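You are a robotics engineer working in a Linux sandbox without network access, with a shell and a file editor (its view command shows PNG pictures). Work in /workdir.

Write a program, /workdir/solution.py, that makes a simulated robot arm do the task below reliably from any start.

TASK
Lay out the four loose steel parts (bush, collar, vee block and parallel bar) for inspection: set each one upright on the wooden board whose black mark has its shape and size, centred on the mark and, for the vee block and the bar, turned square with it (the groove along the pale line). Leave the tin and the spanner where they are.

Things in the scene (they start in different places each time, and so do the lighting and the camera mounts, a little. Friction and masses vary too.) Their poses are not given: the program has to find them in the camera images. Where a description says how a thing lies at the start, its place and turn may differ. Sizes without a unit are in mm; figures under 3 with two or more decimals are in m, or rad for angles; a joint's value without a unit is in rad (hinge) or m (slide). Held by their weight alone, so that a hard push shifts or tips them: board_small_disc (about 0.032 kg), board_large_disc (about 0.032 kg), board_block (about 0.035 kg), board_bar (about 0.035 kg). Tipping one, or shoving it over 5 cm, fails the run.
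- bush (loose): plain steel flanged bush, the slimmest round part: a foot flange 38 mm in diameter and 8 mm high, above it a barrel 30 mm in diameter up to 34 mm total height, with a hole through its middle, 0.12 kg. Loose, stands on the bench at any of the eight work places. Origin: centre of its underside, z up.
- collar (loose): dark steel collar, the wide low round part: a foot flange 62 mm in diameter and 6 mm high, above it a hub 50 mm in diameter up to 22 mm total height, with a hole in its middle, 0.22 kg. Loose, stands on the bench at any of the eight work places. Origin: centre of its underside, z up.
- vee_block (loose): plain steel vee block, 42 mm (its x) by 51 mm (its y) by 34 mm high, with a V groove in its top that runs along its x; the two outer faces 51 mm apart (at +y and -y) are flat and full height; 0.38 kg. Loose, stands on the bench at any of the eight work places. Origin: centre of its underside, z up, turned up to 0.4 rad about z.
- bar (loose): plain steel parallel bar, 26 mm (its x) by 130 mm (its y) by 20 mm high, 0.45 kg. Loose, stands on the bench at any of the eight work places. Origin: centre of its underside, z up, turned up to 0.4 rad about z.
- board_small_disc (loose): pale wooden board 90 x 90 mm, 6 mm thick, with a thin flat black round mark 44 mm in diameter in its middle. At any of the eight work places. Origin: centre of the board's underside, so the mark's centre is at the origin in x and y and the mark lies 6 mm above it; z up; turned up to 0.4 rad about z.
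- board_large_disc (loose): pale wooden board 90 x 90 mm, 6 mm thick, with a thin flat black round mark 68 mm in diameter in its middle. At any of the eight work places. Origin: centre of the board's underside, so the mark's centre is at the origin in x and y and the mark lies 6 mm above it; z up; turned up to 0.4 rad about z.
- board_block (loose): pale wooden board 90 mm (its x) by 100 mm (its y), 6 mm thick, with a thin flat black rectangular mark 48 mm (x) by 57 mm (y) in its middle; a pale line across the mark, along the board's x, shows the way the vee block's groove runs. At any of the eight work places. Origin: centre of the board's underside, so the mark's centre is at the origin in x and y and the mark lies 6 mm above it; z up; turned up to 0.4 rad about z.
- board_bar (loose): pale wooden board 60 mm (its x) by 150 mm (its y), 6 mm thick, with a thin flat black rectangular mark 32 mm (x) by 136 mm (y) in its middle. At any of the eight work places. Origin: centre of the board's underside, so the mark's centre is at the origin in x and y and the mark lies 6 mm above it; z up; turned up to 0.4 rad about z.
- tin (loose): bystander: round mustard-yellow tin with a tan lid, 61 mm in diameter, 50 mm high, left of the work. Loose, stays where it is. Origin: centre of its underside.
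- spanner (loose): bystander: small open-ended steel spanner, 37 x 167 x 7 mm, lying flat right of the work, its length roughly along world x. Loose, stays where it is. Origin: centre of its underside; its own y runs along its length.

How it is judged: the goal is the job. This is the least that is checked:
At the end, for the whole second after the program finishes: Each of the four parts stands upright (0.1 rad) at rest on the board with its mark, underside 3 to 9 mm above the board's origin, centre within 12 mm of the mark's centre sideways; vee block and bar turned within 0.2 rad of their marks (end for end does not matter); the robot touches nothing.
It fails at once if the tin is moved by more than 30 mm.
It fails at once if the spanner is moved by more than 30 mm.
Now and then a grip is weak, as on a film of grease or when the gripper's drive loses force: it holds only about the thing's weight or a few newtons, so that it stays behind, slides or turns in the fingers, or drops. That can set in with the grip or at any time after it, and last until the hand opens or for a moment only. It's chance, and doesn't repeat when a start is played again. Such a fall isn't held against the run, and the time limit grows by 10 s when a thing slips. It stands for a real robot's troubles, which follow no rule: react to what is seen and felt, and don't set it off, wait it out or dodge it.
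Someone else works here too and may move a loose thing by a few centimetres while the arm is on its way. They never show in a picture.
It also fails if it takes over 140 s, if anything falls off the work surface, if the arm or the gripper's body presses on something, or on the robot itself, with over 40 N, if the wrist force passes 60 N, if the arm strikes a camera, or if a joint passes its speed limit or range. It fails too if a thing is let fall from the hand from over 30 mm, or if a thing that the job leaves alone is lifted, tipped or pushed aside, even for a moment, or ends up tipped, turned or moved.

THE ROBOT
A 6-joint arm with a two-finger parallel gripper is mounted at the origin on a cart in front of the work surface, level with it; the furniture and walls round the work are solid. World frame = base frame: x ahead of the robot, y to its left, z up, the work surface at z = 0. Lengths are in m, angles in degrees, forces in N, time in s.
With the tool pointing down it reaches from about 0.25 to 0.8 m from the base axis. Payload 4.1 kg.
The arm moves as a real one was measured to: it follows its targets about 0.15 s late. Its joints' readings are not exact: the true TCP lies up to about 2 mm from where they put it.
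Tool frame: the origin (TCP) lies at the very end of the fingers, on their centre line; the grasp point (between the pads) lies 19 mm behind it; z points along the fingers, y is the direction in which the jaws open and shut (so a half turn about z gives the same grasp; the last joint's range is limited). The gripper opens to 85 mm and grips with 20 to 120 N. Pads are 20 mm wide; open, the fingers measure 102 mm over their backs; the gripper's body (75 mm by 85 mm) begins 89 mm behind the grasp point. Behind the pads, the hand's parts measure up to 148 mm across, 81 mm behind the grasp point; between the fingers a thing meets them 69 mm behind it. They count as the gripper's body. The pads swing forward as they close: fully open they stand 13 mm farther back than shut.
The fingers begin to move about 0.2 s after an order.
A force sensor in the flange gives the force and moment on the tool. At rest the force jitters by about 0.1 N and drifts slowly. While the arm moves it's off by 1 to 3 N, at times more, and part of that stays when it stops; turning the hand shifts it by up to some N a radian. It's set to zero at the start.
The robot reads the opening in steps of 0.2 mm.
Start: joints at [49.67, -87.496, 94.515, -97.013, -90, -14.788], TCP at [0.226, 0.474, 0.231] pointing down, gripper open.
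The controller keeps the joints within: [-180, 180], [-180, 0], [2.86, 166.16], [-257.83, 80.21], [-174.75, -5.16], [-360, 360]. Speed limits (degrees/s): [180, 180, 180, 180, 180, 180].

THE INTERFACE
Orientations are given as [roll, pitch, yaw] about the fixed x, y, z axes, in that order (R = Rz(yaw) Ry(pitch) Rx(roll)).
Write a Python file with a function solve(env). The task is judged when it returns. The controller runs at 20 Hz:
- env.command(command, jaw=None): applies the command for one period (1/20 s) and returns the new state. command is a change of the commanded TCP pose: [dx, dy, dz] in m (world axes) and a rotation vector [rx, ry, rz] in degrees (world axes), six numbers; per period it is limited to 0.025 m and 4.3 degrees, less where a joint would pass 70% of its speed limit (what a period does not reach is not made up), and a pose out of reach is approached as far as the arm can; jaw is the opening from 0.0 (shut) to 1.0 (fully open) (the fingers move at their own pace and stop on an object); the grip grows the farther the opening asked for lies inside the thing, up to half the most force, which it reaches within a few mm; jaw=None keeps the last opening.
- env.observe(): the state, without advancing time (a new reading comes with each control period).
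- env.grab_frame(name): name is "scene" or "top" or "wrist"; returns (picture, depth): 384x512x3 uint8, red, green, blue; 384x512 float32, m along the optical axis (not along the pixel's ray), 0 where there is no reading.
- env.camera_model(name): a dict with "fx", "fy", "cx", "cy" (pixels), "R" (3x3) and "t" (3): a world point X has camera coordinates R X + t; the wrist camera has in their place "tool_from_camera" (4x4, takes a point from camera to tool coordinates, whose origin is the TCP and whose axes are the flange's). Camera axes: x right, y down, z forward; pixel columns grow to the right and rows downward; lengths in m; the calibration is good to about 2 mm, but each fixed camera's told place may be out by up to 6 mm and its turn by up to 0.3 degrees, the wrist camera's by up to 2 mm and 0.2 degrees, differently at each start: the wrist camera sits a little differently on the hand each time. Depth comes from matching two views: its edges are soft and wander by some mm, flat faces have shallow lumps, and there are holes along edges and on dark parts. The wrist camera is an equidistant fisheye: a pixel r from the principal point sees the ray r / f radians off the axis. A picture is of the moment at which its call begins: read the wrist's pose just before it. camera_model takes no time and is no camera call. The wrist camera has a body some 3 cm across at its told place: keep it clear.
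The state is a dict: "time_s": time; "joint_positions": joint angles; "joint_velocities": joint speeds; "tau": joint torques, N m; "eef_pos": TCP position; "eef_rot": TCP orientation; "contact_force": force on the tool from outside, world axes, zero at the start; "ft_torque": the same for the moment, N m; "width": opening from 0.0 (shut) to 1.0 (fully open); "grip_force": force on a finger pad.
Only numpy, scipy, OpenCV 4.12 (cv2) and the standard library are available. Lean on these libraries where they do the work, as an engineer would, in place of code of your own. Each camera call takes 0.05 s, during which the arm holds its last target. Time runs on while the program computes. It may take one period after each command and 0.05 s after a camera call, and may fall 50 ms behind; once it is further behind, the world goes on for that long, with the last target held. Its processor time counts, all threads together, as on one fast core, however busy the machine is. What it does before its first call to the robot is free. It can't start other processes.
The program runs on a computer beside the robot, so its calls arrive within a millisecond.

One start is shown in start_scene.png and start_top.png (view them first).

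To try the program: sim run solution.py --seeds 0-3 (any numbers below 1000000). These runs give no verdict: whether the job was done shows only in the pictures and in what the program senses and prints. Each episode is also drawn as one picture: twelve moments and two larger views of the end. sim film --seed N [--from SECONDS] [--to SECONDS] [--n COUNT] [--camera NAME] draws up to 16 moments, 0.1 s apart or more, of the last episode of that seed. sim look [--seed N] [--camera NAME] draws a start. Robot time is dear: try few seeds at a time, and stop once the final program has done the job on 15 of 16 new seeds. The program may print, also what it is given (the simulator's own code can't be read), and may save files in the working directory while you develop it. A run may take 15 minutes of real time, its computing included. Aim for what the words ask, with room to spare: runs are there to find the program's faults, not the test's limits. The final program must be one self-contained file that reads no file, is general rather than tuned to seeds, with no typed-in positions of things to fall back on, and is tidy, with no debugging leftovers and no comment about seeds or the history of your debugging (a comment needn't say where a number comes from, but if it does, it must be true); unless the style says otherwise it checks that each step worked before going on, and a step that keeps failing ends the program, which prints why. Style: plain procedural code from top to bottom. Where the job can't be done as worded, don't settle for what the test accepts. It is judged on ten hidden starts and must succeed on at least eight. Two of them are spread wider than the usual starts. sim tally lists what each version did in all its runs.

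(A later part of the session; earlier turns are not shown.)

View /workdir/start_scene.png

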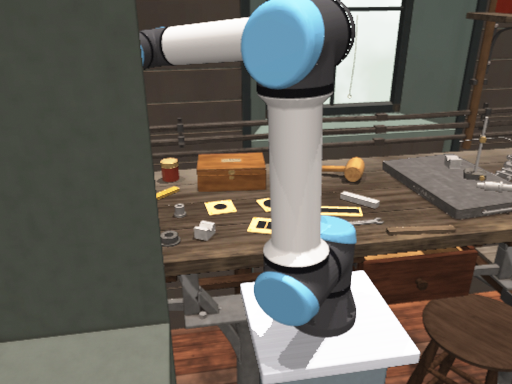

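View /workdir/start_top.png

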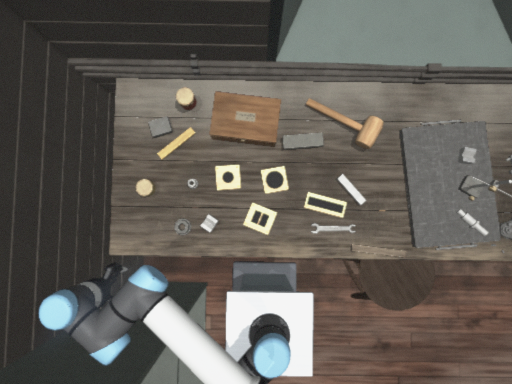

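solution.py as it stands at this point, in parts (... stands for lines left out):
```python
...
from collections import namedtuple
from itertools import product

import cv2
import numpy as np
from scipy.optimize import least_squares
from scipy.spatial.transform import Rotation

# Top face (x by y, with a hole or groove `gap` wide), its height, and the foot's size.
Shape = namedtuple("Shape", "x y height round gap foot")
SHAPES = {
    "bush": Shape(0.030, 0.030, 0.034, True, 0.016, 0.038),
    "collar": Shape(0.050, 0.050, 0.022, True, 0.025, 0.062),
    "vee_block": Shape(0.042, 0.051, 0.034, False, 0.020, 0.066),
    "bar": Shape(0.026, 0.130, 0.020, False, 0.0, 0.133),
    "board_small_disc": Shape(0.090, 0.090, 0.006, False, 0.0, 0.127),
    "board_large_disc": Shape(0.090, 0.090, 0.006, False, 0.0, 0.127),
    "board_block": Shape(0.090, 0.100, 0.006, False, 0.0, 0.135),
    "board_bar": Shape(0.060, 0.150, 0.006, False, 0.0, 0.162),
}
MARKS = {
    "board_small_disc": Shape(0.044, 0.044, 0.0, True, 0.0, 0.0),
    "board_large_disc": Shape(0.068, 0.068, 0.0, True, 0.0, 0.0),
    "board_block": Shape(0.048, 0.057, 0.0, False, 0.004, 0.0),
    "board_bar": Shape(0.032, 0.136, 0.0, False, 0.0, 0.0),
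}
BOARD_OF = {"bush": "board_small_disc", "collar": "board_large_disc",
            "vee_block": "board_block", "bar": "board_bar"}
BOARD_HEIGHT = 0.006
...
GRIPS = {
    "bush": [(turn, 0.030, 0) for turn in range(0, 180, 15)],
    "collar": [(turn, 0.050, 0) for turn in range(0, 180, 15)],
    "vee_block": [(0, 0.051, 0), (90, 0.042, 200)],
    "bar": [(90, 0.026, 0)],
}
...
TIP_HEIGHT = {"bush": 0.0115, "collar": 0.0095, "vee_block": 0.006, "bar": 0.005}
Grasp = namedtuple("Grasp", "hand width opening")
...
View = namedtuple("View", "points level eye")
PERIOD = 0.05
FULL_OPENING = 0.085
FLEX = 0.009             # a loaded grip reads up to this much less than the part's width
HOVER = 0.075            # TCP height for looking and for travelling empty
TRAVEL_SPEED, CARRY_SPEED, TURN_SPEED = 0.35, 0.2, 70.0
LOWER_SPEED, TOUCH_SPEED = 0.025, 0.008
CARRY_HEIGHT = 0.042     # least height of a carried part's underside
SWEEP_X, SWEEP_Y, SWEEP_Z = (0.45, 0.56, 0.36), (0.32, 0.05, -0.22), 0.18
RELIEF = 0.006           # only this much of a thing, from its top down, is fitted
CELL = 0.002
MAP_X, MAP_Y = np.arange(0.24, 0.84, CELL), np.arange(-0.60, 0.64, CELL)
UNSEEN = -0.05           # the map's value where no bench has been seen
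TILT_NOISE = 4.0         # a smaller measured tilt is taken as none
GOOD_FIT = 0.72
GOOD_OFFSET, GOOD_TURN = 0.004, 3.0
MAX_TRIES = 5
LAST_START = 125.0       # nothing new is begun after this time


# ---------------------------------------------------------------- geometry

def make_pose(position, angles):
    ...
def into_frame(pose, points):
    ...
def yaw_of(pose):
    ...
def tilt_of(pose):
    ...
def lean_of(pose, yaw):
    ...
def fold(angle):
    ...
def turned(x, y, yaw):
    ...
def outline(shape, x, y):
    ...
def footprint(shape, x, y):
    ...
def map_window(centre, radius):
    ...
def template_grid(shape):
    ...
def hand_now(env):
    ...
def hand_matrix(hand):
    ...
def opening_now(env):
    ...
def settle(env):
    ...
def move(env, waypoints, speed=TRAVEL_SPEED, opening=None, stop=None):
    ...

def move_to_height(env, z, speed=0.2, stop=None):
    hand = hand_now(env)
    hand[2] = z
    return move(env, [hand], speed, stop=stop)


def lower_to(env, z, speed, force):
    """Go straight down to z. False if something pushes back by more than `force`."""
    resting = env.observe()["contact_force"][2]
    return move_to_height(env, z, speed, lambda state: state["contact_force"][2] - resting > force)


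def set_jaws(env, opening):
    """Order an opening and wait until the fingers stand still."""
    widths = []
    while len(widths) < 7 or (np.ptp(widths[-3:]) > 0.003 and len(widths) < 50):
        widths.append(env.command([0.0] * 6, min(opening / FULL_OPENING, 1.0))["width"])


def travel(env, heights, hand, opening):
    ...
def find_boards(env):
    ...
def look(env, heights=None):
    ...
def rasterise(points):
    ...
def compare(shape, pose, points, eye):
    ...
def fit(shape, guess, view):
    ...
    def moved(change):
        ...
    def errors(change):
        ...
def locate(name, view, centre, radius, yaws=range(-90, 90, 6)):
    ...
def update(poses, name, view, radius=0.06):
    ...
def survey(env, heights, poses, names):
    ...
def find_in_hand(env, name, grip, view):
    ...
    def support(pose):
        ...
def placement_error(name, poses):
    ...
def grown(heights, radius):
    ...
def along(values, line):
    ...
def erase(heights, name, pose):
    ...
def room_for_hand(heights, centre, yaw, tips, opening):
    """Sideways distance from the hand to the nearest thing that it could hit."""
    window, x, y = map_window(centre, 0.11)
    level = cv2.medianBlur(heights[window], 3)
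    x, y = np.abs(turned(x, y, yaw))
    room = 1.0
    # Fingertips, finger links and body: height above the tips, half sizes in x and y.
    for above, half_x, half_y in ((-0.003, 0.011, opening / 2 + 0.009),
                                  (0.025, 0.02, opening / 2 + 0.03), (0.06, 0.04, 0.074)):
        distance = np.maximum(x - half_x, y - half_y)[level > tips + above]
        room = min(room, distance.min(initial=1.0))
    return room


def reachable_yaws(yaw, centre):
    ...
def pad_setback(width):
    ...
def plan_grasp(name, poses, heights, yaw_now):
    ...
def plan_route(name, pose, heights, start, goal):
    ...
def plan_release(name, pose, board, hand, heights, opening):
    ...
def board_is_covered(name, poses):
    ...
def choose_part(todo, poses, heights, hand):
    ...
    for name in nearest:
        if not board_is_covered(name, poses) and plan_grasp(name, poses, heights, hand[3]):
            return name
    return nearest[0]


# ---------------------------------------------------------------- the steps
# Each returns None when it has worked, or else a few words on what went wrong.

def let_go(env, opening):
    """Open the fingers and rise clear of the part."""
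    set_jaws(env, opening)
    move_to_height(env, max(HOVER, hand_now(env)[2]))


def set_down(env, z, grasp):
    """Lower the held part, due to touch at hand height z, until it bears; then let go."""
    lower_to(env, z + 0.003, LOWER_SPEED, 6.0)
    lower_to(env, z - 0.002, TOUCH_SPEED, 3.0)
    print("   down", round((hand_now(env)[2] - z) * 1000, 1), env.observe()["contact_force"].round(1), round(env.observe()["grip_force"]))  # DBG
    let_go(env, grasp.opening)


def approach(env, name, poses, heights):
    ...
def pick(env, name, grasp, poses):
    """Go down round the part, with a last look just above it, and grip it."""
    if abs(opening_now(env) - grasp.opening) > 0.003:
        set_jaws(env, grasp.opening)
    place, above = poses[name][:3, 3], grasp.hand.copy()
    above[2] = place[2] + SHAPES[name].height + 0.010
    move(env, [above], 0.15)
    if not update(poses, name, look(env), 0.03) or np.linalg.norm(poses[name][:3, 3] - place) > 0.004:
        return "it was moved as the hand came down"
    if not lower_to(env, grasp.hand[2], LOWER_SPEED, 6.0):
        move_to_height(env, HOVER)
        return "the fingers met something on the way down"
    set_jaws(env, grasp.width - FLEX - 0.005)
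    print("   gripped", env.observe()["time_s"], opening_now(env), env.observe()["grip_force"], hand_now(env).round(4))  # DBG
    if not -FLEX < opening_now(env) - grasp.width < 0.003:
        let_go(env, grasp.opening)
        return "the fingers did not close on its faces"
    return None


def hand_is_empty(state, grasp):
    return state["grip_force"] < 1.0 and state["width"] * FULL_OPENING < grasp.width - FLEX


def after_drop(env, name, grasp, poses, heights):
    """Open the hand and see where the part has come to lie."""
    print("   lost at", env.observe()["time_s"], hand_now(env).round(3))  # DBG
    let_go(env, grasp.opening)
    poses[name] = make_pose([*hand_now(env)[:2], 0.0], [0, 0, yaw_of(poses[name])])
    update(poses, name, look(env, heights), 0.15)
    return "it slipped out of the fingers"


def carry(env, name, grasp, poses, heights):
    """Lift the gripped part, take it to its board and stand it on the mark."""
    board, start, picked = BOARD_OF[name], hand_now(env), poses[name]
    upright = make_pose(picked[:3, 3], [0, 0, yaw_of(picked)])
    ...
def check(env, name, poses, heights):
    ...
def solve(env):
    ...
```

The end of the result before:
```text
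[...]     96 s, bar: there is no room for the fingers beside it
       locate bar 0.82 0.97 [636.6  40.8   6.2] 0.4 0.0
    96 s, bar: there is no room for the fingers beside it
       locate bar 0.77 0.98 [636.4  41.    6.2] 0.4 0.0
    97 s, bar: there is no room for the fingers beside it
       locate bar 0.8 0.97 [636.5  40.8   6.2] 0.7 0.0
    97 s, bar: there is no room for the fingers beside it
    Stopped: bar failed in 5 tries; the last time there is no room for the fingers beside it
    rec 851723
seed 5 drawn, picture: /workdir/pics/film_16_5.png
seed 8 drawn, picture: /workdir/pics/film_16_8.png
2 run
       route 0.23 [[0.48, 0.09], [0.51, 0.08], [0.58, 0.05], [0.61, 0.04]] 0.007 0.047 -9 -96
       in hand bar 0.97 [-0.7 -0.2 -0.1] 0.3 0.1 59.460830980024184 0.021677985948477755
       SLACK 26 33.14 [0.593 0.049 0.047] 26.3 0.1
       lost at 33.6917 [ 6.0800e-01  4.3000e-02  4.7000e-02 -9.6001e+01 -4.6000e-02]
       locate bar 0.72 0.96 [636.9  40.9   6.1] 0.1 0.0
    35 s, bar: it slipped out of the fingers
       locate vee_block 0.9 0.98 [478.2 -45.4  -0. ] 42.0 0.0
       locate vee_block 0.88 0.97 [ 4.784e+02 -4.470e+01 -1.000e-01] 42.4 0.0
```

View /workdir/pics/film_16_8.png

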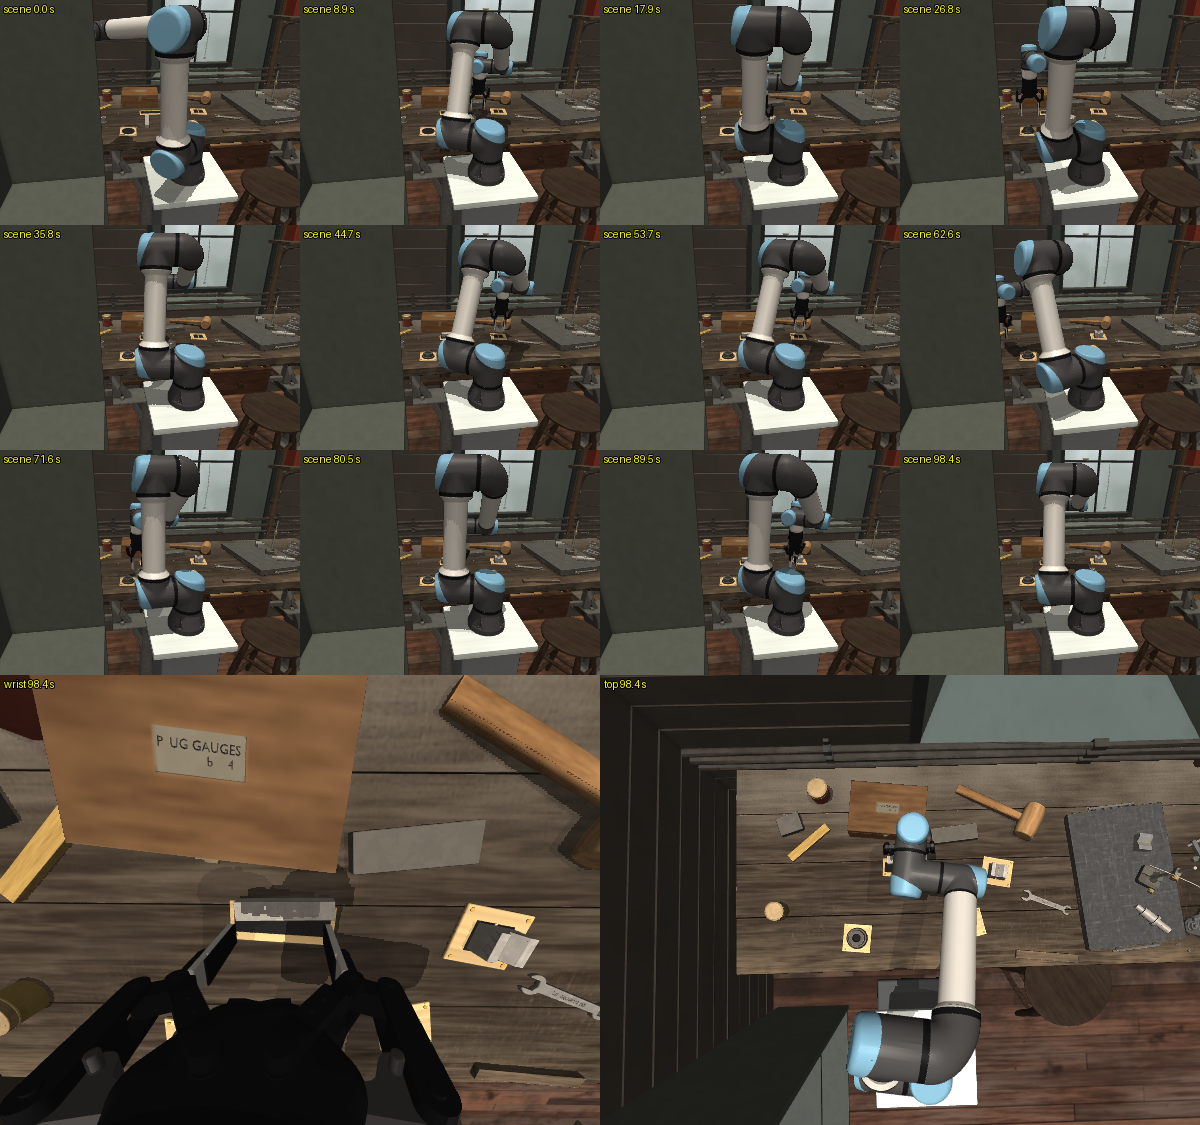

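```bash
cd /workdir; python3 - <<'E'
s=open('solution.py').read()
def rep(a,b):
    global s
    assert s.count(a)==1,(a,s.count(a))
    s=s.replace(a,b)
def between(a,b,new):
    global s
    i=s.index(a); j=s.index(b,i) if b else len(s)
    s=s[:i]+new+s[j:]
rep("(0.025, 0.02, opening / 2 + 0.03), (0.06, 0.04, 0.074)","(0.025, 0.02, opening / 2 + 0.032), (0.078, 0.04, 0.074)")
rep("MAX_TRIES = 5","MAX_TRIES = 6")
between("def lower_to(","def set_jaws",'''def hand_is_empty(state, grasp):
    return state["grip_force"] < 1.0 and state["width"] * FULL_OPENING < grasp.width - FLEX


def lower_to(env, z, speed, force, grasp):
    """Go straight down to z. False if the hand meets `force` or loses what it holds."""
    resting = env.observe()["contact_force"][2]
    return move_to_height(env, z, speed, lambda state: (state["contact_force"][2] - resting > force
                                                        or hand_is_empty(state, grasp)))


''')
i=s.rindex("def hand_is_empty"); j=s.index("def after_drop"); s=s[:i]+s[j:]
rep("LOWER_SPEED, 6.0)\n    lower_to","LOWER_SPEED, 6.0, grasp)\n    lower_to")
rep("TOUCH_SPEED, 3.0)","TOUCH_SPEED, 3.0, grasp)")
rep("LOWER_SPEED, 6.0):","LOWER_SPEED, 6.0, grasp):")
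rep('''# Top face (x by y, with a hole or groove `gap` wide), its height, and the foot's size.''','''# A top face x by y with a hole or groove `gap` wide in it, the face's height, and the
# diameter of the circle that holds the thing's foot.''')
rep('''# Each returns None when it has worked, or else a few words on what went wrong.
''','''# A step that can fail returns its problem in a few words, or None when it has worked.
''')
open('dbg_solution.py','w').write(s)
open('solution.py','w').write(''.join(l for l in s.splitlines(True) if '# DBG' not in l))
E
cat solution.py; python3 -m pyflakes solution.py; awk 'length>110' solution.py
```

```text
"""Lay out four steel parts on the boards that carry their marks.

The top camera tells the boards apart. Everything else is measured in the wrist
camera's depth: before each grip, in the hand, and after each release.

Lengths are in m, angles in degrees. A thing's pose is a 4x4 matrix whose origin is
the centre of its underside. A hand pose is [x, y, z, yaw, pitch], pointing straight
down at pitch 0.
"""
from collections import namedtuple
from itertools import product

import cv2
import numpy as np
from scipy.optimize import least_squares
from scipy.spatial.transform import Rotation

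# A top face x by y with a hole or groove `gap` wide in it, the face's height, and the
# diameter of the circle that holds the thing's foot.
Shape = namedtuple("Shape", "x y height round gap foot")
SHAPES = {
    "bush": Shape(0.030, 0.030, 0.034, True, 0.016, 0.038),
    "collar": Shape(0.050, 0.050, 0.022, True, 0.025, 0.062),
    "vee_block": Shape(0.042, 0.051, 0.034, False, 0.020, 0.066),
    "bar": Shape(0.026, 0.130, 0.020, False, 0.0, 0.133),
    "board_small_disc": Shape(0.090, 0.090, 0.006, False, 0.0, 0.127),
    "board_large_disc": Shape(0.090, 0.090, 0.006, False, 0.0, 0.127),
    "board_block": Shape(0.090, 0.100, 0.006, False, 0.0, 0.135),
    "board_bar": Shape(0.060, 0.150, 0.006, False, 0.0, 0.162),
}
MARKS = {
    "board_small_disc": Shape(0.044, 0.044, 0.0, True, 0.0, 0.0),
    "board_large_disc": Shape(0.068, 0.068, 0.0, True, 0.0, 0.0),
    "board_block": Shape(0.048, 0.057, 0.0, False, 0.004, 0.0),
    "board_bar": Shape(0.032, 0.136, 0.0, False, 0.0, 0.0),
}
BOARD_OF = {"bush": "board_small_disc", "collar": "board_large_disc",
            "vee_block": "board_block", "bar": "board_bar"}
BOARD_HEIGHT = 0.006

# Ways to grip: (hand's yaw relative to the part, width across the jaws, dislike).
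GRIPS = {
    "bush": [(turn, 0.030, 0) for turn in range(0, 180, 15)],
    "collar": [(turn, 0.050, 0) for turn in range(0, 180, 15)],
    "vee_block": [(0, 0.051, 0), (90, 0.042, 200)],
    "bar": [(90, 0.026, 0)],
}
# Height of the fingertips above the part's underside; it clears the flanges.
TIP_HEIGHT = {"bush": 0.0115, "collar": 0.0095, "vee_block": 0.006, "bar": 0.005}
Grasp = namedtuple("Grasp", "hand width opening")
# What the wrist camera saw: world points, their height map and the camera's place.
View = namedtuple("View", "points level eye")

PERIOD = 0.05
FULL_OPENING = 0.085
FLEX = 0.009             # a loaded grip reads up to this much less than the part's width
HOVER = 0.075            # TCP height for looking and for travelling empty
TRAVEL_SPEED, CARRY_SPEED, TURN_SPEED = 0.35, 0.2, 70.0
LOWER_SPEED, TOUCH_SPEED = 0.025, 0.008
CARRY_HEIGHT = 0.042     # least height of a carried part's underside
SWEEP_X, SWEEP_Y, SWEEP_Z = (0.45, 0.56, 0.36), (0.32, 0.05, -0.22), 0.18
RELIEF = 0.006           # only this much of a thing, from its top down, is fitted
CELL = 0.002
MAP_X, MAP_Y = np.arange(0.24, 0.84, CELL), np.arange(-0.60, 0.64, CELL)
UNSEEN = -0.05           # the map's value where no bench has been seen
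TILT_NOISE = 4.0         # a smaller measured tilt is taken as none
GOOD_FIT = 0.72
GOOD_OFFSET, GOOD_TURN = 0.004, 3.0
MAX_TRIES = 6
LAST_START = 125.0       # nothing new is begun after this time


# ---------------------------------------------------------------- geometry

def make_pose(position, angles):
    pose = np.eye(4)
    pose[:3, :3] = Rotation.from_euler("xyz", angles, degrees=True).as_matrix()
    pose[:3, 3] = position
    return pose


def into_frame(pose, points):
    return (points - pose[:3, 3]) @ pose[:3, :3]


def yaw_of(pose):
    return np.degrees(np.arctan2(pose[1, 0], pose[0, 0]))


def tilt_of(pose):
    return np.degrees(np.arccos(min(pose[2, 2], 1.0)))


def lean_of(pose, yaw):
    """How far a thing leans about the jaw axis of a hand at this yaw."""
    return np.degrees(np.arctan2(turned(pose[0, 2], pose[1, 2], yaw)[0], pose[2, 2]))


def fold(angle):
    """The same direction, end for end, within a quarter turn of zero."""
    return (angle + 90.0) % 180.0 - 90.0


def turned(x, y, yaw):
    """Coordinates of (x, y) in axes turned by yaw."""
    c, s = np.cos(np.radians(yaw)), np.sin(np.radians(yaw))
    return c * x + s * y, c * y - s * x


def outline(shape, x, y):
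    """Signed distance to the edge of a shape's top face, negative on the face."""
    if shape.round:
        inner = np.hypot(x, y)
        outer = inner - shape.x / 2
    else:
        inner = np.abs(y)
        outer = np.maximum(np.abs(x) - shape.x / 2, inner - shape.y / 2)
    return np.maximum(outer, shape.gap / 2 - inner) if shape.gap else outer


def footprint(shape, x, y):
    """Signed distance to the edge of the area that a thing stands on."""
    if shape.round:
        return np.hypot(x, y) - shape.foot / 2
    return outline(shape._replace(gap=0.0), x, y)


def map_window(centre, radius):
    """Slices of the map round a point, and their cells' offsets from that point."""
    rows = slice(*np.searchsorted(MAP_X, [centre[0] - radius, centre[0] + radius]))
    cols = slice(*np.searchsorted(MAP_Y, [centre[1] - radius, centre[1] + radius]))
    x, y = np.meshgrid(MAP_X[rows] - centre[0], MAP_Y[cols] - centre[1], indexing="ij")
    return (rows, cols), x, y


def template_grid(shape):
    cells = int((shape.foot / 2 + 0.008) / CELL)
    return np.mgrid[-cells:cells + 1, -cells:cells + 1] * CELL


# ---------------------------------------------------------------- motion

def hand_now(env):
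    state = env.observe()
    return np.array([*state["eef_pos"], state["eef_rot"][2], state["eef_rot"][1]])


def hand_matrix(hand):
    return make_pose(hand[:3], [180.0, hand[4], hand[3]])


def opening_now(env):
    return env.observe()["width"] * FULL_OPENING


def settle(env):
    for step in range(30):
        state = env.command([0.0] * 6)
        if step >= 2 and np.abs(state["joint_velocities"]).max() < 1.0:
            return


def move(env, waypoints, speed=TRAVEL_SPEED, opening=None, stop=None):
    """Glide through hand poses and come to rest. False if stop(state) cut it short."""
    path = np.array([hand_now(env), *waypoints], float)
    legs = np.diff(path, axis=0)
    times = np.maximum(np.linalg.norm(legs[:, :3], axis=1) / speed,
                       np.linalg.norm(legs[:, 3:], axis=1) / TURN_SPEED)
    knots = np.concatenate([[0.0], np.cumsum(times + 1e-6)])
    pace = np.convolve(np.ones(int(knots[-1] / PERIOD) + 1), np.ones(7 if knots[-1] > 0.2 else 3))
    jaw = None if opening is None else opening / FULL_OPENING
    last = make_pose(path[0, :3], env.observe()["eef_rot"])
    finished = True
    for moment in np.cumsum(pace) / pace.sum() * knots[-1]:
        target = hand_matrix([np.interp(moment, knots, column) for column in path.T])
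        turn = Rotation.from_matrix(target[:3, :3] @ last[:3, :3].T).as_rotvec(degrees=True)
        state = env.command([*(target[:3, 3] - last[:3, 3]), *turn], jaw)
        last = target
        if stop is not None and stop(state):
            # The arm lags its target: take back the descent that is still to come.
            env.command([0.0, 0.0, max(state["eef_pos"][2] - last[2, 3], 0.0), 0.0, 0.0, 0.0])
            finished = False
            break
    settle(env)
    return finished


def move_to_height(env, z, speed=0.2, stop=None):
    hand = hand_now(env)
    hand[2] = z
    return move(env, [hand], speed, stop=stop)


def hand_is_empty(state, grasp):
    return state["grip_force"] < 1.0 and state["width"] * FULL_OPENING < grasp.width - FLEX


def lower_to(env, z, speed, force, grasp):
    """Go straight down to z. False if the hand meets `force` or loses what it holds."""
    resting = env.observe()["contact_force"][2]
    return move_to_height(env, z, speed, lambda state: (state["contact_force"][2] - resting > force
                                                        or hand_is_empty(state, grasp)))


def set_jaws(env, opening):
    """Order an opening and wait until the fingers stand still."""
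    widths = []
    while len(widths) < 7 or (np.ptp(widths[-3:]) > 0.003 and len(widths) < 50):
        widths.append(env.command([0.0] * 6, min(opening / FULL_OPENING, 1.0))["width"])


def travel(env, heights, hand, opening):
    """Take the empty hand to a pose, above everything that stands on the way."""
    start = hand_now(env)
    line = np.linspace(start[:2], hand[:2], 60)
    safe = max(HOVER, along(grown(heights, 0.05), line).max() + 0.02)
    if start[2] < safe - 0.004:
        move_to_height(env, safe)
    goal = np.array([hand[0], hand[1], max(hand[2], safe), hand[3], hand[4]])
    move(env, [goal], opening=opening)
    if np.abs((hand_now(env) - goal) / [0.002, 0.002, 0.002, 1.0, 1.0]).max() > 1:
        move(env, [goal])


# ---------------------------------------------------------------- seeing

def find_boards(env):
    """Rough pose of each board whose mark is recognised in the top picture."""
    picture, _ = env.grab_frame("top")
    camera = env.camera_model("top")
    x, y = np.meshgrid(MAP_X, MAP_Y, indexing="ij")
    seen = np.dstack([x, y, np.full_like(x, BOARD_HEIGHT)]) @ camera["R"].T + camera["t"]
    u = camera["fx"] * seen[..., 0] / seen[..., 2] + camera["cx"]
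    v = camera["fy"] * seen[..., 1] / seen[..., 2] + camera["cy"]
    plan = cv2.remap(picture[..., 0], np.float32(u), np.float32(v), cv2.INTER_LINEAR)
    scores, turns = {}, {}
    for name, mark in MARKS.items():
        scores[name], turns[name] = np.zeros_like(x), np.zeros_like(x)
        for yaw in range(-45, 45, 6) if mark.round else range(-90, 90, 6):
            gx, gy = turned(*template_grid(SHAPES[name]), yaw)
            pale = (outline(SHAPES[name], gx, gy) < 0) & (outline(mark, gx, gy) > 0)
            template = cv2.blur(np.uint8(pale) * 255, (3, 3))
            match = np.pad(cv2.matchTemplate(plan, template, cv2.TM_CCOEFF_NORMED), len(template) // 2)
            turns[name][match > scores[name]] = yaw
            scores[name] = np.maximum(scores[name], match)

    # The boards look alike, so the surest match claims its place first.
    boards = {}
    while scores:
        name = max(scores, key=lambda name: scores[name].max())
        match = scores.pop(name)
        cell = np.unravel_index(match.argmax(), match.shape)
        if match[cell] > 0.6:
            boards[name] = make_pose([x[cell], y[cell], 0.0], [0, 0, turns[name][cell]])
            for other in scores.values():
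                other[np.hypot(x - x[cell], y - y[cell]) < 0.06] = 0.0
    return boards


def look(env, heights=None):
    """A view from the wrist camera, levelled on the bench, without the gripper.

    If a height map is passed, the flat surfaces in view are entered in it.
    """
    state = env.observe()
    _, depth = env.grab_frame("wrist")
    camera = env.camera_model("wrist")
    v, u = np.indices(depth.shape, dtype=np.float32)
    a, b = (u - camera["cx"]) / camera["fx"], (v - camera["cy"]) / camera["fy"]
    angle = np.hypot(a, b) + 1e-9
    spread = np.tan(angle) / angle * depth
    mount = camera["tool_from_camera"]
    in_tool = np.dstack([a * spread, b * spread, depth]) @ mount[:3, :3].T + mount[:3, 3]

    x, y, z = np.moveaxis(in_tool, 2, 0)
    half = state["width"] * FULL_OPENING / 2
    fingers = (np.abs(x) < 0.016) & (np.abs(y) > half + 0.004) & (np.abs(y) < half + 0.03) & (z < 0.002)
    gripper = (depth > 0) & (fingers | ((z < -0.045) & (x < 0.05)))
    usable = (depth > 0) & (cv2.dilate(np.uint8(gripper), np.ones((9, 9), np.uint8)) == 0)

    tool = make_pose(state["eef_pos"], state["eef_rot"])
    points = in_tool[usable] @ tool[:3, :3].T + tool[:3, 3]
    bench = points[np.abs(points[:, 2]) < 0.01][::20]
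    if len(bench) > 100:
        plane = np.array([0.0, 0.0, np.percentile(bench[:, 2], 35)])
        terms = np.column_stack([bench[:, :2], np.ones(len(bench))])
        for _ in range(3):
            flat = np.abs(terms @ plane - bench[:, 2]) < 0.002
            plane = np.linalg.lstsq(terms[flat], bench[flat, 2], rcond=None)[0]
        points[:, 2] -= points[:, :2] @ plane[:2] + plane[2]

    if heights is not None:
        ranges = cv2.medianBlur(np.float32(depth / np.cos(angle)), 3)
        step = cv2.morphologyEx(ranges, cv2.MORPH_GRADIENT, np.ones((3, 3), np.uint8))
        by_hand = (np.abs(x) < 0.05) & (np.abs(y) < 0.09) & (z < 0.012)
        fresh = rasterise(points[((step < 5 * ranges / camera["fx"]) & ~by_hand)[usable]])
        np.copyto(heights, fresh, where=~np.isnan(fresh))
    return View(points, rasterise(points), (tool @ mount)[:3, 3])


def rasterise(points):
    """Mean height of the points in each map cell, NaN where there are none."""
    row = np.rint((points[:, 0] - MAP_X[0]) / CELL).astype(int)
    col = np.rint((points[:, 1] - MAP_Y[0]) / CELL).astype(int)
    inside = (row >= 0) & (row < len(MAP_X)) & (col >= 0) & (col < len(MAP_Y))
    cell, size = (row * len(MAP_Y) + col)[inside], len(MAP_X) * len(MAP_Y)
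    count = np.bincount(cell, minlength=size)
    total = np.bincount(cell, points[inside, 2], minlength=size)
    return np.float32(np.where(count, total / np.maximum(count, 1), np.nan)).reshape(len(MAP_X), -1)


def compare(shape, pose, points, eye):
    """Per point: its distance from the top face's edge, and its height above the model.

    Points deeper than RELIEF below the face are first drawn up along their rays, so
    that walls and the bench seen beneath an edge count as lying outside it.
    """
    local, eye = into_frame(pose, points), into_frame(pose, eye)
    floor = shape.height - RELIEF
    share = np.maximum(floor - local[:, 2], 0.0) / np.maximum(eye[2] - local[:, 2], 0.01)
    x, y, z = (local + (eye - local) * share[:, None]).T
    edge = outline(shape, x, y)
    return edge, z - shape.height + RELIEF / 2 * (1 + np.tanh(edge / 0.0015))


def fit(shape, guess, view):
    """Refine a pose. Returns it with the share of the points that agree with it."""
    points = view.points[np.abs(view.points[:, :2] - guess[:2, 3]).max(axis=1) < shape.foot / 2 + 0.05]
    edge, excess = compare(shape, guess, points, view.eye)
    near = (edge < 0.007) & (excess < 0.008)
    points = points[near][::1 + near.sum() // 2500]
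    if len(points) < 100:
        return guess, 0.0
    to_top = make_pose([0, 0, shape.height], [0, 0, 0])
    top, from_top = guess @ to_top, np.linalg.inv(to_top)
    stiffness = np.array([0.01, 0.01, 0.01, 0.3, 0.3, 5.0 if shape.round else 0.01])

    def moved(change):
        return top @ make_pose(change[:3] / 1000, change[3:]) @ from_top

    def errors(change):
        return np.concatenate([1000 * compare(shape, moved(change), points, view.eye)[1], stiffness * change])

    pose = moved(least_squares(errors, np.zeros(6), loss="soft_l1", ftol=1e-3, max_nfev=20).x)
    edge, excess = compare(shape, pose, points, view.eye)
    agrees, face = np.abs(excess) < 0.0025, edge < -0.001
    if min(face.sum(), (~face).sum()) < 30:
        return pose, 0.0
    if tilt_of(pose) < TILT_NOISE:
        pose = make_pose((pose @ to_top)[:3, 3], [0, 0, yaw_of(pose)]) @ from_top
< truncated lines 351-430 >
    pose, quality = fit(shape, max(guesses, key=support), view)
    return pose if quality > GOOD_FIT else None


def placement_error(name, poses):
    """What is wrong with the way a part stands on its board; None if nothing is."""
    pose, board = poses[name], poses[BOARD_OF[name]]
    offset = np.linalg.norm(pose[:2, 3] - board[:2, 3])
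    turn = 0.0 if SHAPES[name].round else abs(fold(yaw_of(pose) - yaw_of(board)))
    if offset > GOOD_OFFSET or turn > GOOD_TURN:
        return f"it is {offset * 1000:.0f} mm and {turn:.0f} degrees off its mark"
    if tilt_of(pose) >= TILT_NOISE or abs(pose[2, 3] - BOARD_HEIGHT) > 0.003:
        return "it does not stand flat on its board"
    return None


# ---------------------------------------------------------------- planning

def grown(heights, radius):
    """The height map with everything on it widened by `radius`."""
    size = 2 * int(radius / CELL) + 1
    disc = cv2.getStructuringElement(cv2.MORPH_ELLIPSE, (size, size))
    return cv2.dilate(cv2.medianBlur(heights, 3), disc)


def along(values, line):
    """A map's values at the points of a line."""
    row = np.clip(np.searchsorted(MAP_X, line[..., 0]), 0, len(MAP_X) - 1)
    col = np.clip(np.searchsorted(MAP_Y, line[..., 1]), 0, len(MAP_Y) - 1)
    return values[row, col]


def erase(heights, name, pose):
    window, x, y = map_window(pose[:2, 3], 0.09)
    heights[window][footprint(SHAPES[name], *turned(x, y, yaw_of(pose))) < 0.005] = 0.0


def room_for_hand(heights, centre, yaw, tips, opening):
    """Sideways distance from the hand to the nearest thing that it could hit."""
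    window, x, y = map_window(centre, 0.11)
    level = cv2.medianBlur(heights[window], 3)
    x, y = np.abs(turned(x, y, yaw))
    room = 1.0
    # Fingertips, finger links and body: height above the tips, half sizes in x and y.
    for above, half_x, half_y in ((-0.003, 0.011, opening / 2 + 0.009),
                                  (0.025, 0.02, opening / 2 + 0.032), (0.078, 0.04, 0.074)):
        distance = np.maximum(x - half_x, y - half_y)[level > tips + above]
        room = min(room, distance.min(initial=1.0))
    return room


def reachable_yaws(yaw, centre):
    """Hand yaws, end for end, that keep the wrist camera away from the arm."""
    bearing = np.degrees(np.arctan2(centre[1], centre[0]))
    options = fold(yaw) + np.array([-180.0, 0.0, 180.0])
    return options[(np.abs(options - bearing) < 115) & (np.abs(options) < 165)]


def pad_setback(width):
    """How far behind the TCP the fingertips stand at an opening."""
    return 0.013 * (width / FULL_OPENING) ** 3


def plan_grasp(name, poses, heights, yaw_now):
    """The handiest grasp that leaves room for the fingers; None if the part is hemmed in."""
    shape, pose, board = SHAPES[name], poses[name], poses[BOARD_OF[name]]
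    others = heights.copy()
    erase(others, name, pose)
    centre = pose[:2, 3] + pose[:2, 2] * shape.height / 2
    base = max(pose[2, 3], BOARD_HEIGHT) if pose[2, 3] > 0.0015 else 0.0
    first_yaw = yaw_now if shape.round else yaw_of(pose)
    to_mark = 0.0 if shape.round else yaw_of(board) - yaw_of(pose)
    best, grasp = np.inf, None
    for turn, width, dislike in GRIPS[name]:
        for play, lift in ((0.022, 0.0), (0.010, 0.0), (0.022, 0.006), (0.010, 0.006)):
            tips = base + TIP_HEIGHT[name] + lift
            room = room_for_hand(others, centre, first_yaw + turn, tips, width + play)
            for yaw in reachable_yaws(first_yaw + turn, centre):
                later_turn = np.abs(reachable_yaws(yaw + to_mark, board[:2, 3]) - yaw).min()
                cost = (dislike + abs(yaw - yaw_now) + 0.3 * abs(yaw) + 1.5 * later_turn
                        + 1e4 * lift + 4e3 * (0.022 - play) + 2e4 * max(0.008 - room, 0.0))
                if room > 0.001 and cost < best:
                    hand = np.array([*centre, tips - pad_setback(width), yaw, 0.0])
                    best, grasp = cost, Grasp(hand, width, width + play)
    return grasp


def plan_route(name, pose, heights, start, goal):
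    """Hand poses from start to goal that keep the held part over bare bench where they can.

    The route is as low as what stands along it allows, so a slip does little harm.
    """
    shape = SHAPES[name]
    spine = (shape.y - shape.x) / 2     # the part is treated as a row of discs along its y
    beneath = grown(heights, shape.foot / 2 - spine + 0.005)
    beside = grown(heights, shape.foot / 2 - spine + 0.025)
    bench = cv2.morphologyEx(np.uint8(heights > -0.02), cv2.MORPH_CLOSE, np.ones((15, 15), np.uint8))
    to_edge = cv2.distanceTransform(bench, cv2.DIST_L2, 3) * CELL
    risk = (1 + (beneath > 0.004) + 15 * (beneath > 0.014) + 5 * (beside > 0.014)
            + 40 * (beside > 0.045) + 10 * (to_edge < 0.05))

    span = goal[:2] - start[:2]
    side = np.array([-span[1], span[0]]) / max(np.linalg.norm(span), 1e-6)
    steps = np.linspace(0, 1, 80)
    angles = np.radians(yaw_of(pose) + (goal[3] - start[3]) * steps)
    discs = np.linspace(-spine, spine, 5)[:, None, None] * np.column_stack([-np.sin(angles), np.cos(angles)])
    routes = []
    for first, second in product(np.linspace(-0.15, 0.15, 13), repeat=2):
        corners = np.array([start[:2], start[:2] + 0.2 * span + first * side,
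                            start[:2] + 0.8 * span + second * side, goal[:2]])
        run = np.concatenate([[0.0], np.cumsum(np.linalg.norm(np.diff(corners, axis=0), axis=1) + 1e-6)])
        swept = discs + np.column_stack([np.interp(steps * run[-1], run, axis) for axis in corners.T])
        cost = run[-1] * along(risk, swept).max(axis=0).mean()
        routes.append((cost, corners, run / run[-1], along(beside, swept).max()))
    _, corners, shares, tallest = min(routes, key=lambda route: route[0])
    z = start[2] - pose[2, 3] + max(CARRY_HEIGHT, tallest + 0.018)
    return np.array([[*corner, z, start[3] + (goal[3] - start[3]) * share, 0.0]
                     for corner, share in zip(corners, shares)])


def plan_release(name, pose, board, hand, heights, opening):
    """The hand pose that stands the part, now held at `pose`, on the board's mark."""
    pitch = np.clip(hand[4] - lean_of(pose, hand[3]), -35, 35)
    centre = board[:2, 3]
    if SHAPES[name].round:
        yaws = np.concatenate([reachable_yaws(hand[3] + turn, centre) for turn in range(0, 180, 15)])
    else:
        yaws = reachable_yaws(hand[3] + yaw_of(board) - yaw_of(pose), centre)
    tips = BOARD_HEIGHT + TIP_HEIGHT[name]
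    yaw = min(yaws, key=lambda yaw: abs(yaw - hand[3])
              + 2e4 * max(0.008 - room_for_hand(heights, centre, yaw, tips, opening), 0.0))
    held = into_frame(hand_matrix(hand), pose[:3, 3])
    offset = hand_matrix([0, 0, 0, yaw, pitch])[:3, :3] @ held
    return np.array([*(np.array([*centre, BOARD_HEIGHT]) - offset), yaw, pitch])


def board_is_covered(name, poses):
    """Whether another part stands where this one is to go."""
    board = poses[BOARD_OF[name]]
    return any(footprint(SHAPES[name], *into_frame(board, poses[other][:3, 3])[:2])
               < SHAPES[other].foot / 2 for other in BOARD_OF if other != name)


def choose_part(todo, poses, heights, hand):
    """The nearest part that can be gripped and whose mark is free, else just the nearest."""
    nearest = sorted(todo, key=lambda name: np.linalg.norm(poses[name][:2, 3] - hand[:2]))
    for name in nearest:
        if not board_is_covered(name, poses) and plan_grasp(name, poses, heights, hand[3]):
            return name
    return nearest[0]


# ---------------------------------------------------------------- the steps
# A step that can fail returns its problem in a few words, or None when it has worked.

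def let_go(env, opening):
    """Open the fingers and rise clear of the part."""
    set_jaws(env, opening)
    move_to_height(env, max(HOVER, hand_now(env)[2]))


def set_down(env, z, grasp):
    """Lower the held part, due to touch at hand height z, until it bears; then let go."""
    lower_to(env, z + 0.003, LOWER_SPEED, 6.0, grasp)
    lower_to(env, z - 0.002, TOUCH_SPEED, 3.0, grasp)
    let_go(env, grasp.opening)


def approach(env, name, poses, heights):
    """Centre the open hand over the part. Returns (grasp, problem)."""
    grasp = plan_grasp(name, poses, heights, hand_now(env)[3])
    for _ in range(5):
        hand = grasp.hand if grasp else [*poses[name][:2, 3], HOVER, 0.0, 0.0]
        travel(env, heights, hand, grasp.opening if grasp else FULL_OPENING)
        view = look(env, heights)
        if not (update(poses, name, view) or update(poses, name, view, 0.15)):
            if survey(env, heights, poses, [name]):
                return None, "it is nowhere to be seen standing upright"
        hand = hand_now(env)
        grasp = plan_grasp(name, poses, heights, hand[3])
        if grasp is None:
            return None, "there is no room for the fingers beside it"
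        if np.linalg.norm(grasp.hand[:2] - hand[:2]) < 0.006 and abs(grasp.hand[3] - hand[3]) < 6:
            return grasp, None
    return None, "it does not hold still"


def pick(env, name, grasp, poses):
    """Go down round the part, with a last look just above it, and grip it."""
    if abs(opening_now(env) - grasp.opening) > 0.003:
        set_jaws(env, grasp.opening)
    place, above = poses[name][:3, 3], grasp.hand.copy()
    above[2] = place[2] + SHAPES[name].height + 0.010
    move(env, [above], 0.15)
    if not update(poses, name, look(env), 0.03) or np.linalg.norm(poses[name][:3, 3] - place) > 0.004:
        return "it was moved as the hand came down"
    if not lower_to(env, grasp.hand[2], LOWER_SPEED, 6.0, grasp):
        move_to_height(env, HOVER)
        return "the fingers met something on the way down"
    set_jaws(env, grasp.width - FLEX - 0.005)
    if not -FLEX < opening_now(env) - grasp.width < 0.003:
        let_go(env, grasp.opening)
        return "the fingers did not close on its faces"
    return None


def after_drop(env, name, grasp, poses, heights):
    """Open the hand and see where the part has come to lie."""
    let_go(env, grasp.opening)
    poses[name] = make_pose([*hand_now(env)[:2], 0.0], [0, 0, yaw_of(poses[name])])
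    update(poses, name, look(env, heights), 0.15)
    return "it slipped out of the fingers"


def carry(env, name, grasp, poses, heights):
    """Lift the gripped part, take it to its board and stand it on the mark."""
    board, start, picked = BOARD_OF[name], hand_now(env), poses[name]
    upright = make_pose(picked[:3, 3], [0, 0, yaw_of(picked)])
    grip = np.linalg.inv(hand_matrix(start)) @ upright
    erase(heights, name, picked)
    release = plan_release(name, upright, poses[board], start, heights, grasp.opening)
    route = plan_route(name, upright, heights, start, release)
    z = route[0, 2]

    move_to_height(env, z, 0.12)
    pose = find_in_hand(env, name, grip, look(env))
    if hand_is_empty(env.observe(), grasp):
        return after_drop(env, name, grasp, poses, heights)
    sunk = 0.0 if pose is None else z - start[2] - (pose[2, 3] - picked[2, 3])
    if pose is None or sunk > 0.006 or abs(lean_of(pose, start[3]) - lean_of(picked, start[3])) > 12:
        set_down(env, start[2] + sunk, grasp)
        return "it slid in the fingers as it was lifted"

    # Over the board, measure the board and the held part together until they line up.
    path, radius = route[1:], 0.06
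    for _ in range(6):
        move(env, path, CARRY_SPEED, stop=lambda state: hand_is_empty(state, grasp))
        view, hand = look(env), hand_now(env)
        if hand_is_empty(env.observe(), grasp):
            return after_drop(env, name, grasp, poses, heights)
        if not update(poses, board, view, radius):
            # Back off, so that the hand hides less of the board.
            path, radius = [[*(hand[:2] - 0.02 * hand_matrix(hand)[:2, 0]), *hand[2:]]], 0.085
            continue
        pose = find_in_hand(env, name, grip, view)
        if pose is None:
            pose = hand_matrix(hand) @ grip
        release = plan_release(name, pose, poses[board], hand, heights, grasp.opening)
        path = [[*release[:2], max(z, release[2] + 0.015), *release[3:]]]
        if np.linalg.norm(release[:2] - hand[:2]) < 0.008 and np.abs(release[3:] - hand[3:]).max() < 6:
            move(env, path, CARRY_SPEED)
            set_down(env, release[2], grasp)
            poses[name] = poses[board].copy()
            return None

    if not move(env, route[::-1], CARRY_SPEED, stop=lambda state: hand_is_empty(state, grasp)):
        return after_drop(env, name, grasp, poses, heights)
    set_down(env, start[2], grasp)
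    return "it could not be lined up with its board and was put back"


def check(env, name, poses, heights):
    """Look at a part and its board together and see whether it stands on the mark."""
    hand, centre = hand_now(env), poses[BOARD_OF[name]][:2, 3]
    yaw = min(reachable_yaws(hand[3], centre), key=lambda yaw: abs(yaw - hand[3]))
    back = centre - 0.03 * hand_matrix([0, 0, 0, yaw, 0])[:2, 0]
    travel(env, heights, [*back, 0.1, yaw, 0.0], FULL_OPENING)
    view = look(env, heights)
    if not update(poses, BOARD_OF[name], view):
        return "its board is not where it was"
    if not update(poses, name, view):
        return "it is not on its board"
    return placement_error(name, poses)


def solve(env):
    poses = find_boards(env)
    heights = np.full((len(MAP_X), len(MAP_Y)), UNSEEN, np.float32)
    survey(env, heights, poses, list(BOARD_OF))
    if any(name not in poses for name in MARKS):
        # The arm stands elsewhere now and may no longer hide the board.
        poses = {**find_boards(env), **poses}
    missing = [name for name in SHAPES if name not in poses]
    if missing:
        print("Stopped: could not find", ", ".join(missing))
        return

    todo, tries = list(BOARD_OF), dict.fromkeys(BOARD_OF, 0)
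    while todo:
        if env.observe()["time_s"] > LAST_START:
            print("Stopped: no time left for", ", ".join(todo))
            return
        name = choose_part(todo, poses, heights, hand_now(env))
        tries[name] += 1
        grasp, problem = approach(env, name, poses, heights)
        problem = (problem or pick(env, name, grasp, poses)
                   or carry(env, name, grasp, poses, heights)
                   or check(env, name, poses, heights))
        print(f"{env.observe()['time_s']:.0f} s, {name}: {problem or 'on its mark'}")
        if problem and tries[name] >= MAX_TRIES:
            print(f"Stopped: {name} failed in {MAX_TRIES} tries; the last time {problem}")
            return
        if not problem:
            todo.remove(name)
        if not todo and env.observe()["time_s"] < LAST_START:
            # The parts laid out earlier may have been disturbed since.
            todo = [other for other in BOARD_OF if other != name and check(env, other, poses, heights)]
    print("All four parts stand on their marks.")
```

```bash
cd /workdir; python3 - <<'E'
for f in ('solution.py','dbg_solution.py'):
    s=open(f).read()
    def rep(a,b):
        global s
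        assert s.count(a)==1,(a,s.count(a))
        s=s.replace(a,b)
    rep('''    sunk = 0.0 if pose is None else z - start[2] - (pose[2, 3] - picked[2, 3])
    if pose is None or sunk > 0.006 or abs(lean_of(pose, start[3]) - lean_of(picked, start[3])) > 12:
        set_down(env, start[2] + sunk, grasp)
''','''    if pose is None:
        set_down(env, start[2], grasp)
        return "it could not be made out in the fingers and was put back"
    sunk = z - start[2] - (pose[2, 3] - picked[2, 3])
    swung = lean_of(pose, start[3]) - lean_of(picked, start[3])
    if sunk > 0.006 or abs(swung) > 12:
        move(env, [[*route[0, :4], np.clip(-swung, -MAX_PITCH, MAX_PITCH)]])
        set_down(env, start[2] + sunk, grasp)
''')
    rep("hand[3]), -35, 35)","hand[3]), -MAX_PITCH, MAX_PITCH)")
    rep("CARRY_HEIGHT = 0.042","MAX_PITCH = 35.0         # the hand leans up to this much to level a part that has swung\nCARRY_HEIGHT = 0.042")
    rep("GOOD_FIT = 0.72","GOOD_FIT = 0.72          # share of the depth points that must agree with a shape")
    open(f,'w').write(s)
E
sim run solution.py --seeds 100-103
cat > ends.py <<'E'
import cv2,numpy as np,sys,glob,os
ims=[]
for s in sys.argv[1:]:
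    f=max(glob.glob(f'pics/film_*_{s}.png'),key=os.path.getmtime); a=cv2.imread(f)[675:]
    ims.append(np.hstack([a[:,:600],cv2.resize(a[100:325,720:1070],(700,450),interpolation=cv2.INTER_CUBIC)]))
cv2.imwrite('m.png',np.vstack(ims))
E
python3 ends.py 100 101 102 103
```

View /workdir/m.png

```text
seed 100: ran (66.26 s, 3.01 s of it while the program computed)
  peaks (forces smoothed over 0.04 s; joint_speed as a share of its limit): {'wrist_N': 16.19, 'joint_speed': 0.42}
  printed:
    20 s, bar: on its mark
    34 s, vee_block: on its mark
    48 s, bush: on its mark
    60 s, collar: on its mark
    All four parts stand on their marks.
seed 101: ran (70.36 s, 3.56 s of it while the program computed)
  peaks (forces smoothed over 0.04 s; joint_speed as a share of its limit): {'wrist_N': 14.03, 'joint_speed': 0.4}
  printed:
    20 s, vee_block: on its mark
    27 s, bar: it slipped out of the fingers
    40 s, bar: on its mark
    52 s, bush: on its mark
    65 s, collar: on its mark
    All four parts stand on their marks.
seed 102: ran (68.32 s, 2.77 s of it while the program computed)
  peaks (forces smoothed over 0.04 s; joint_speed as a share of its limit): {'wrist_N': 20.16, 'joint_speed': 0.44}; upsets: ['bush was moved 26 mm at 4.6 s']
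  printed:
    18 s, collar: on its mark
    31 s, vee_block: on its mark
    44 s, bush: on its mark
    63 s, bar: on its mark
    All four parts stand on their marks.
seed 103: ran (67.64 s, 3.19 s of it while the program computed)
  peaks (forces smoothed over 0.04 s; joint_speed as a share of its limit): {'wrist_N': 14.52, 'joint_speed': 0.42}; upsets: ['bush was moved 18 mm at 2.9 s']
  printed:
    20 s, collar: on its mark
    34 s, vee_block: on its mark
    47 s, bush: on its mark
    62 s, bar: on its mark
    All four parts stand on their marks.
seed 100 drawn, picture: /workdir/pics/film_20_100.png
seed 101 drawn, picture: /workdir/pics/film_20_101.png
seed 102 drawn, picture: /workdir/pics/film_20_102.png
seed 103 drawn, picture: /workdir/pics/film_20_103.png
4 run
```

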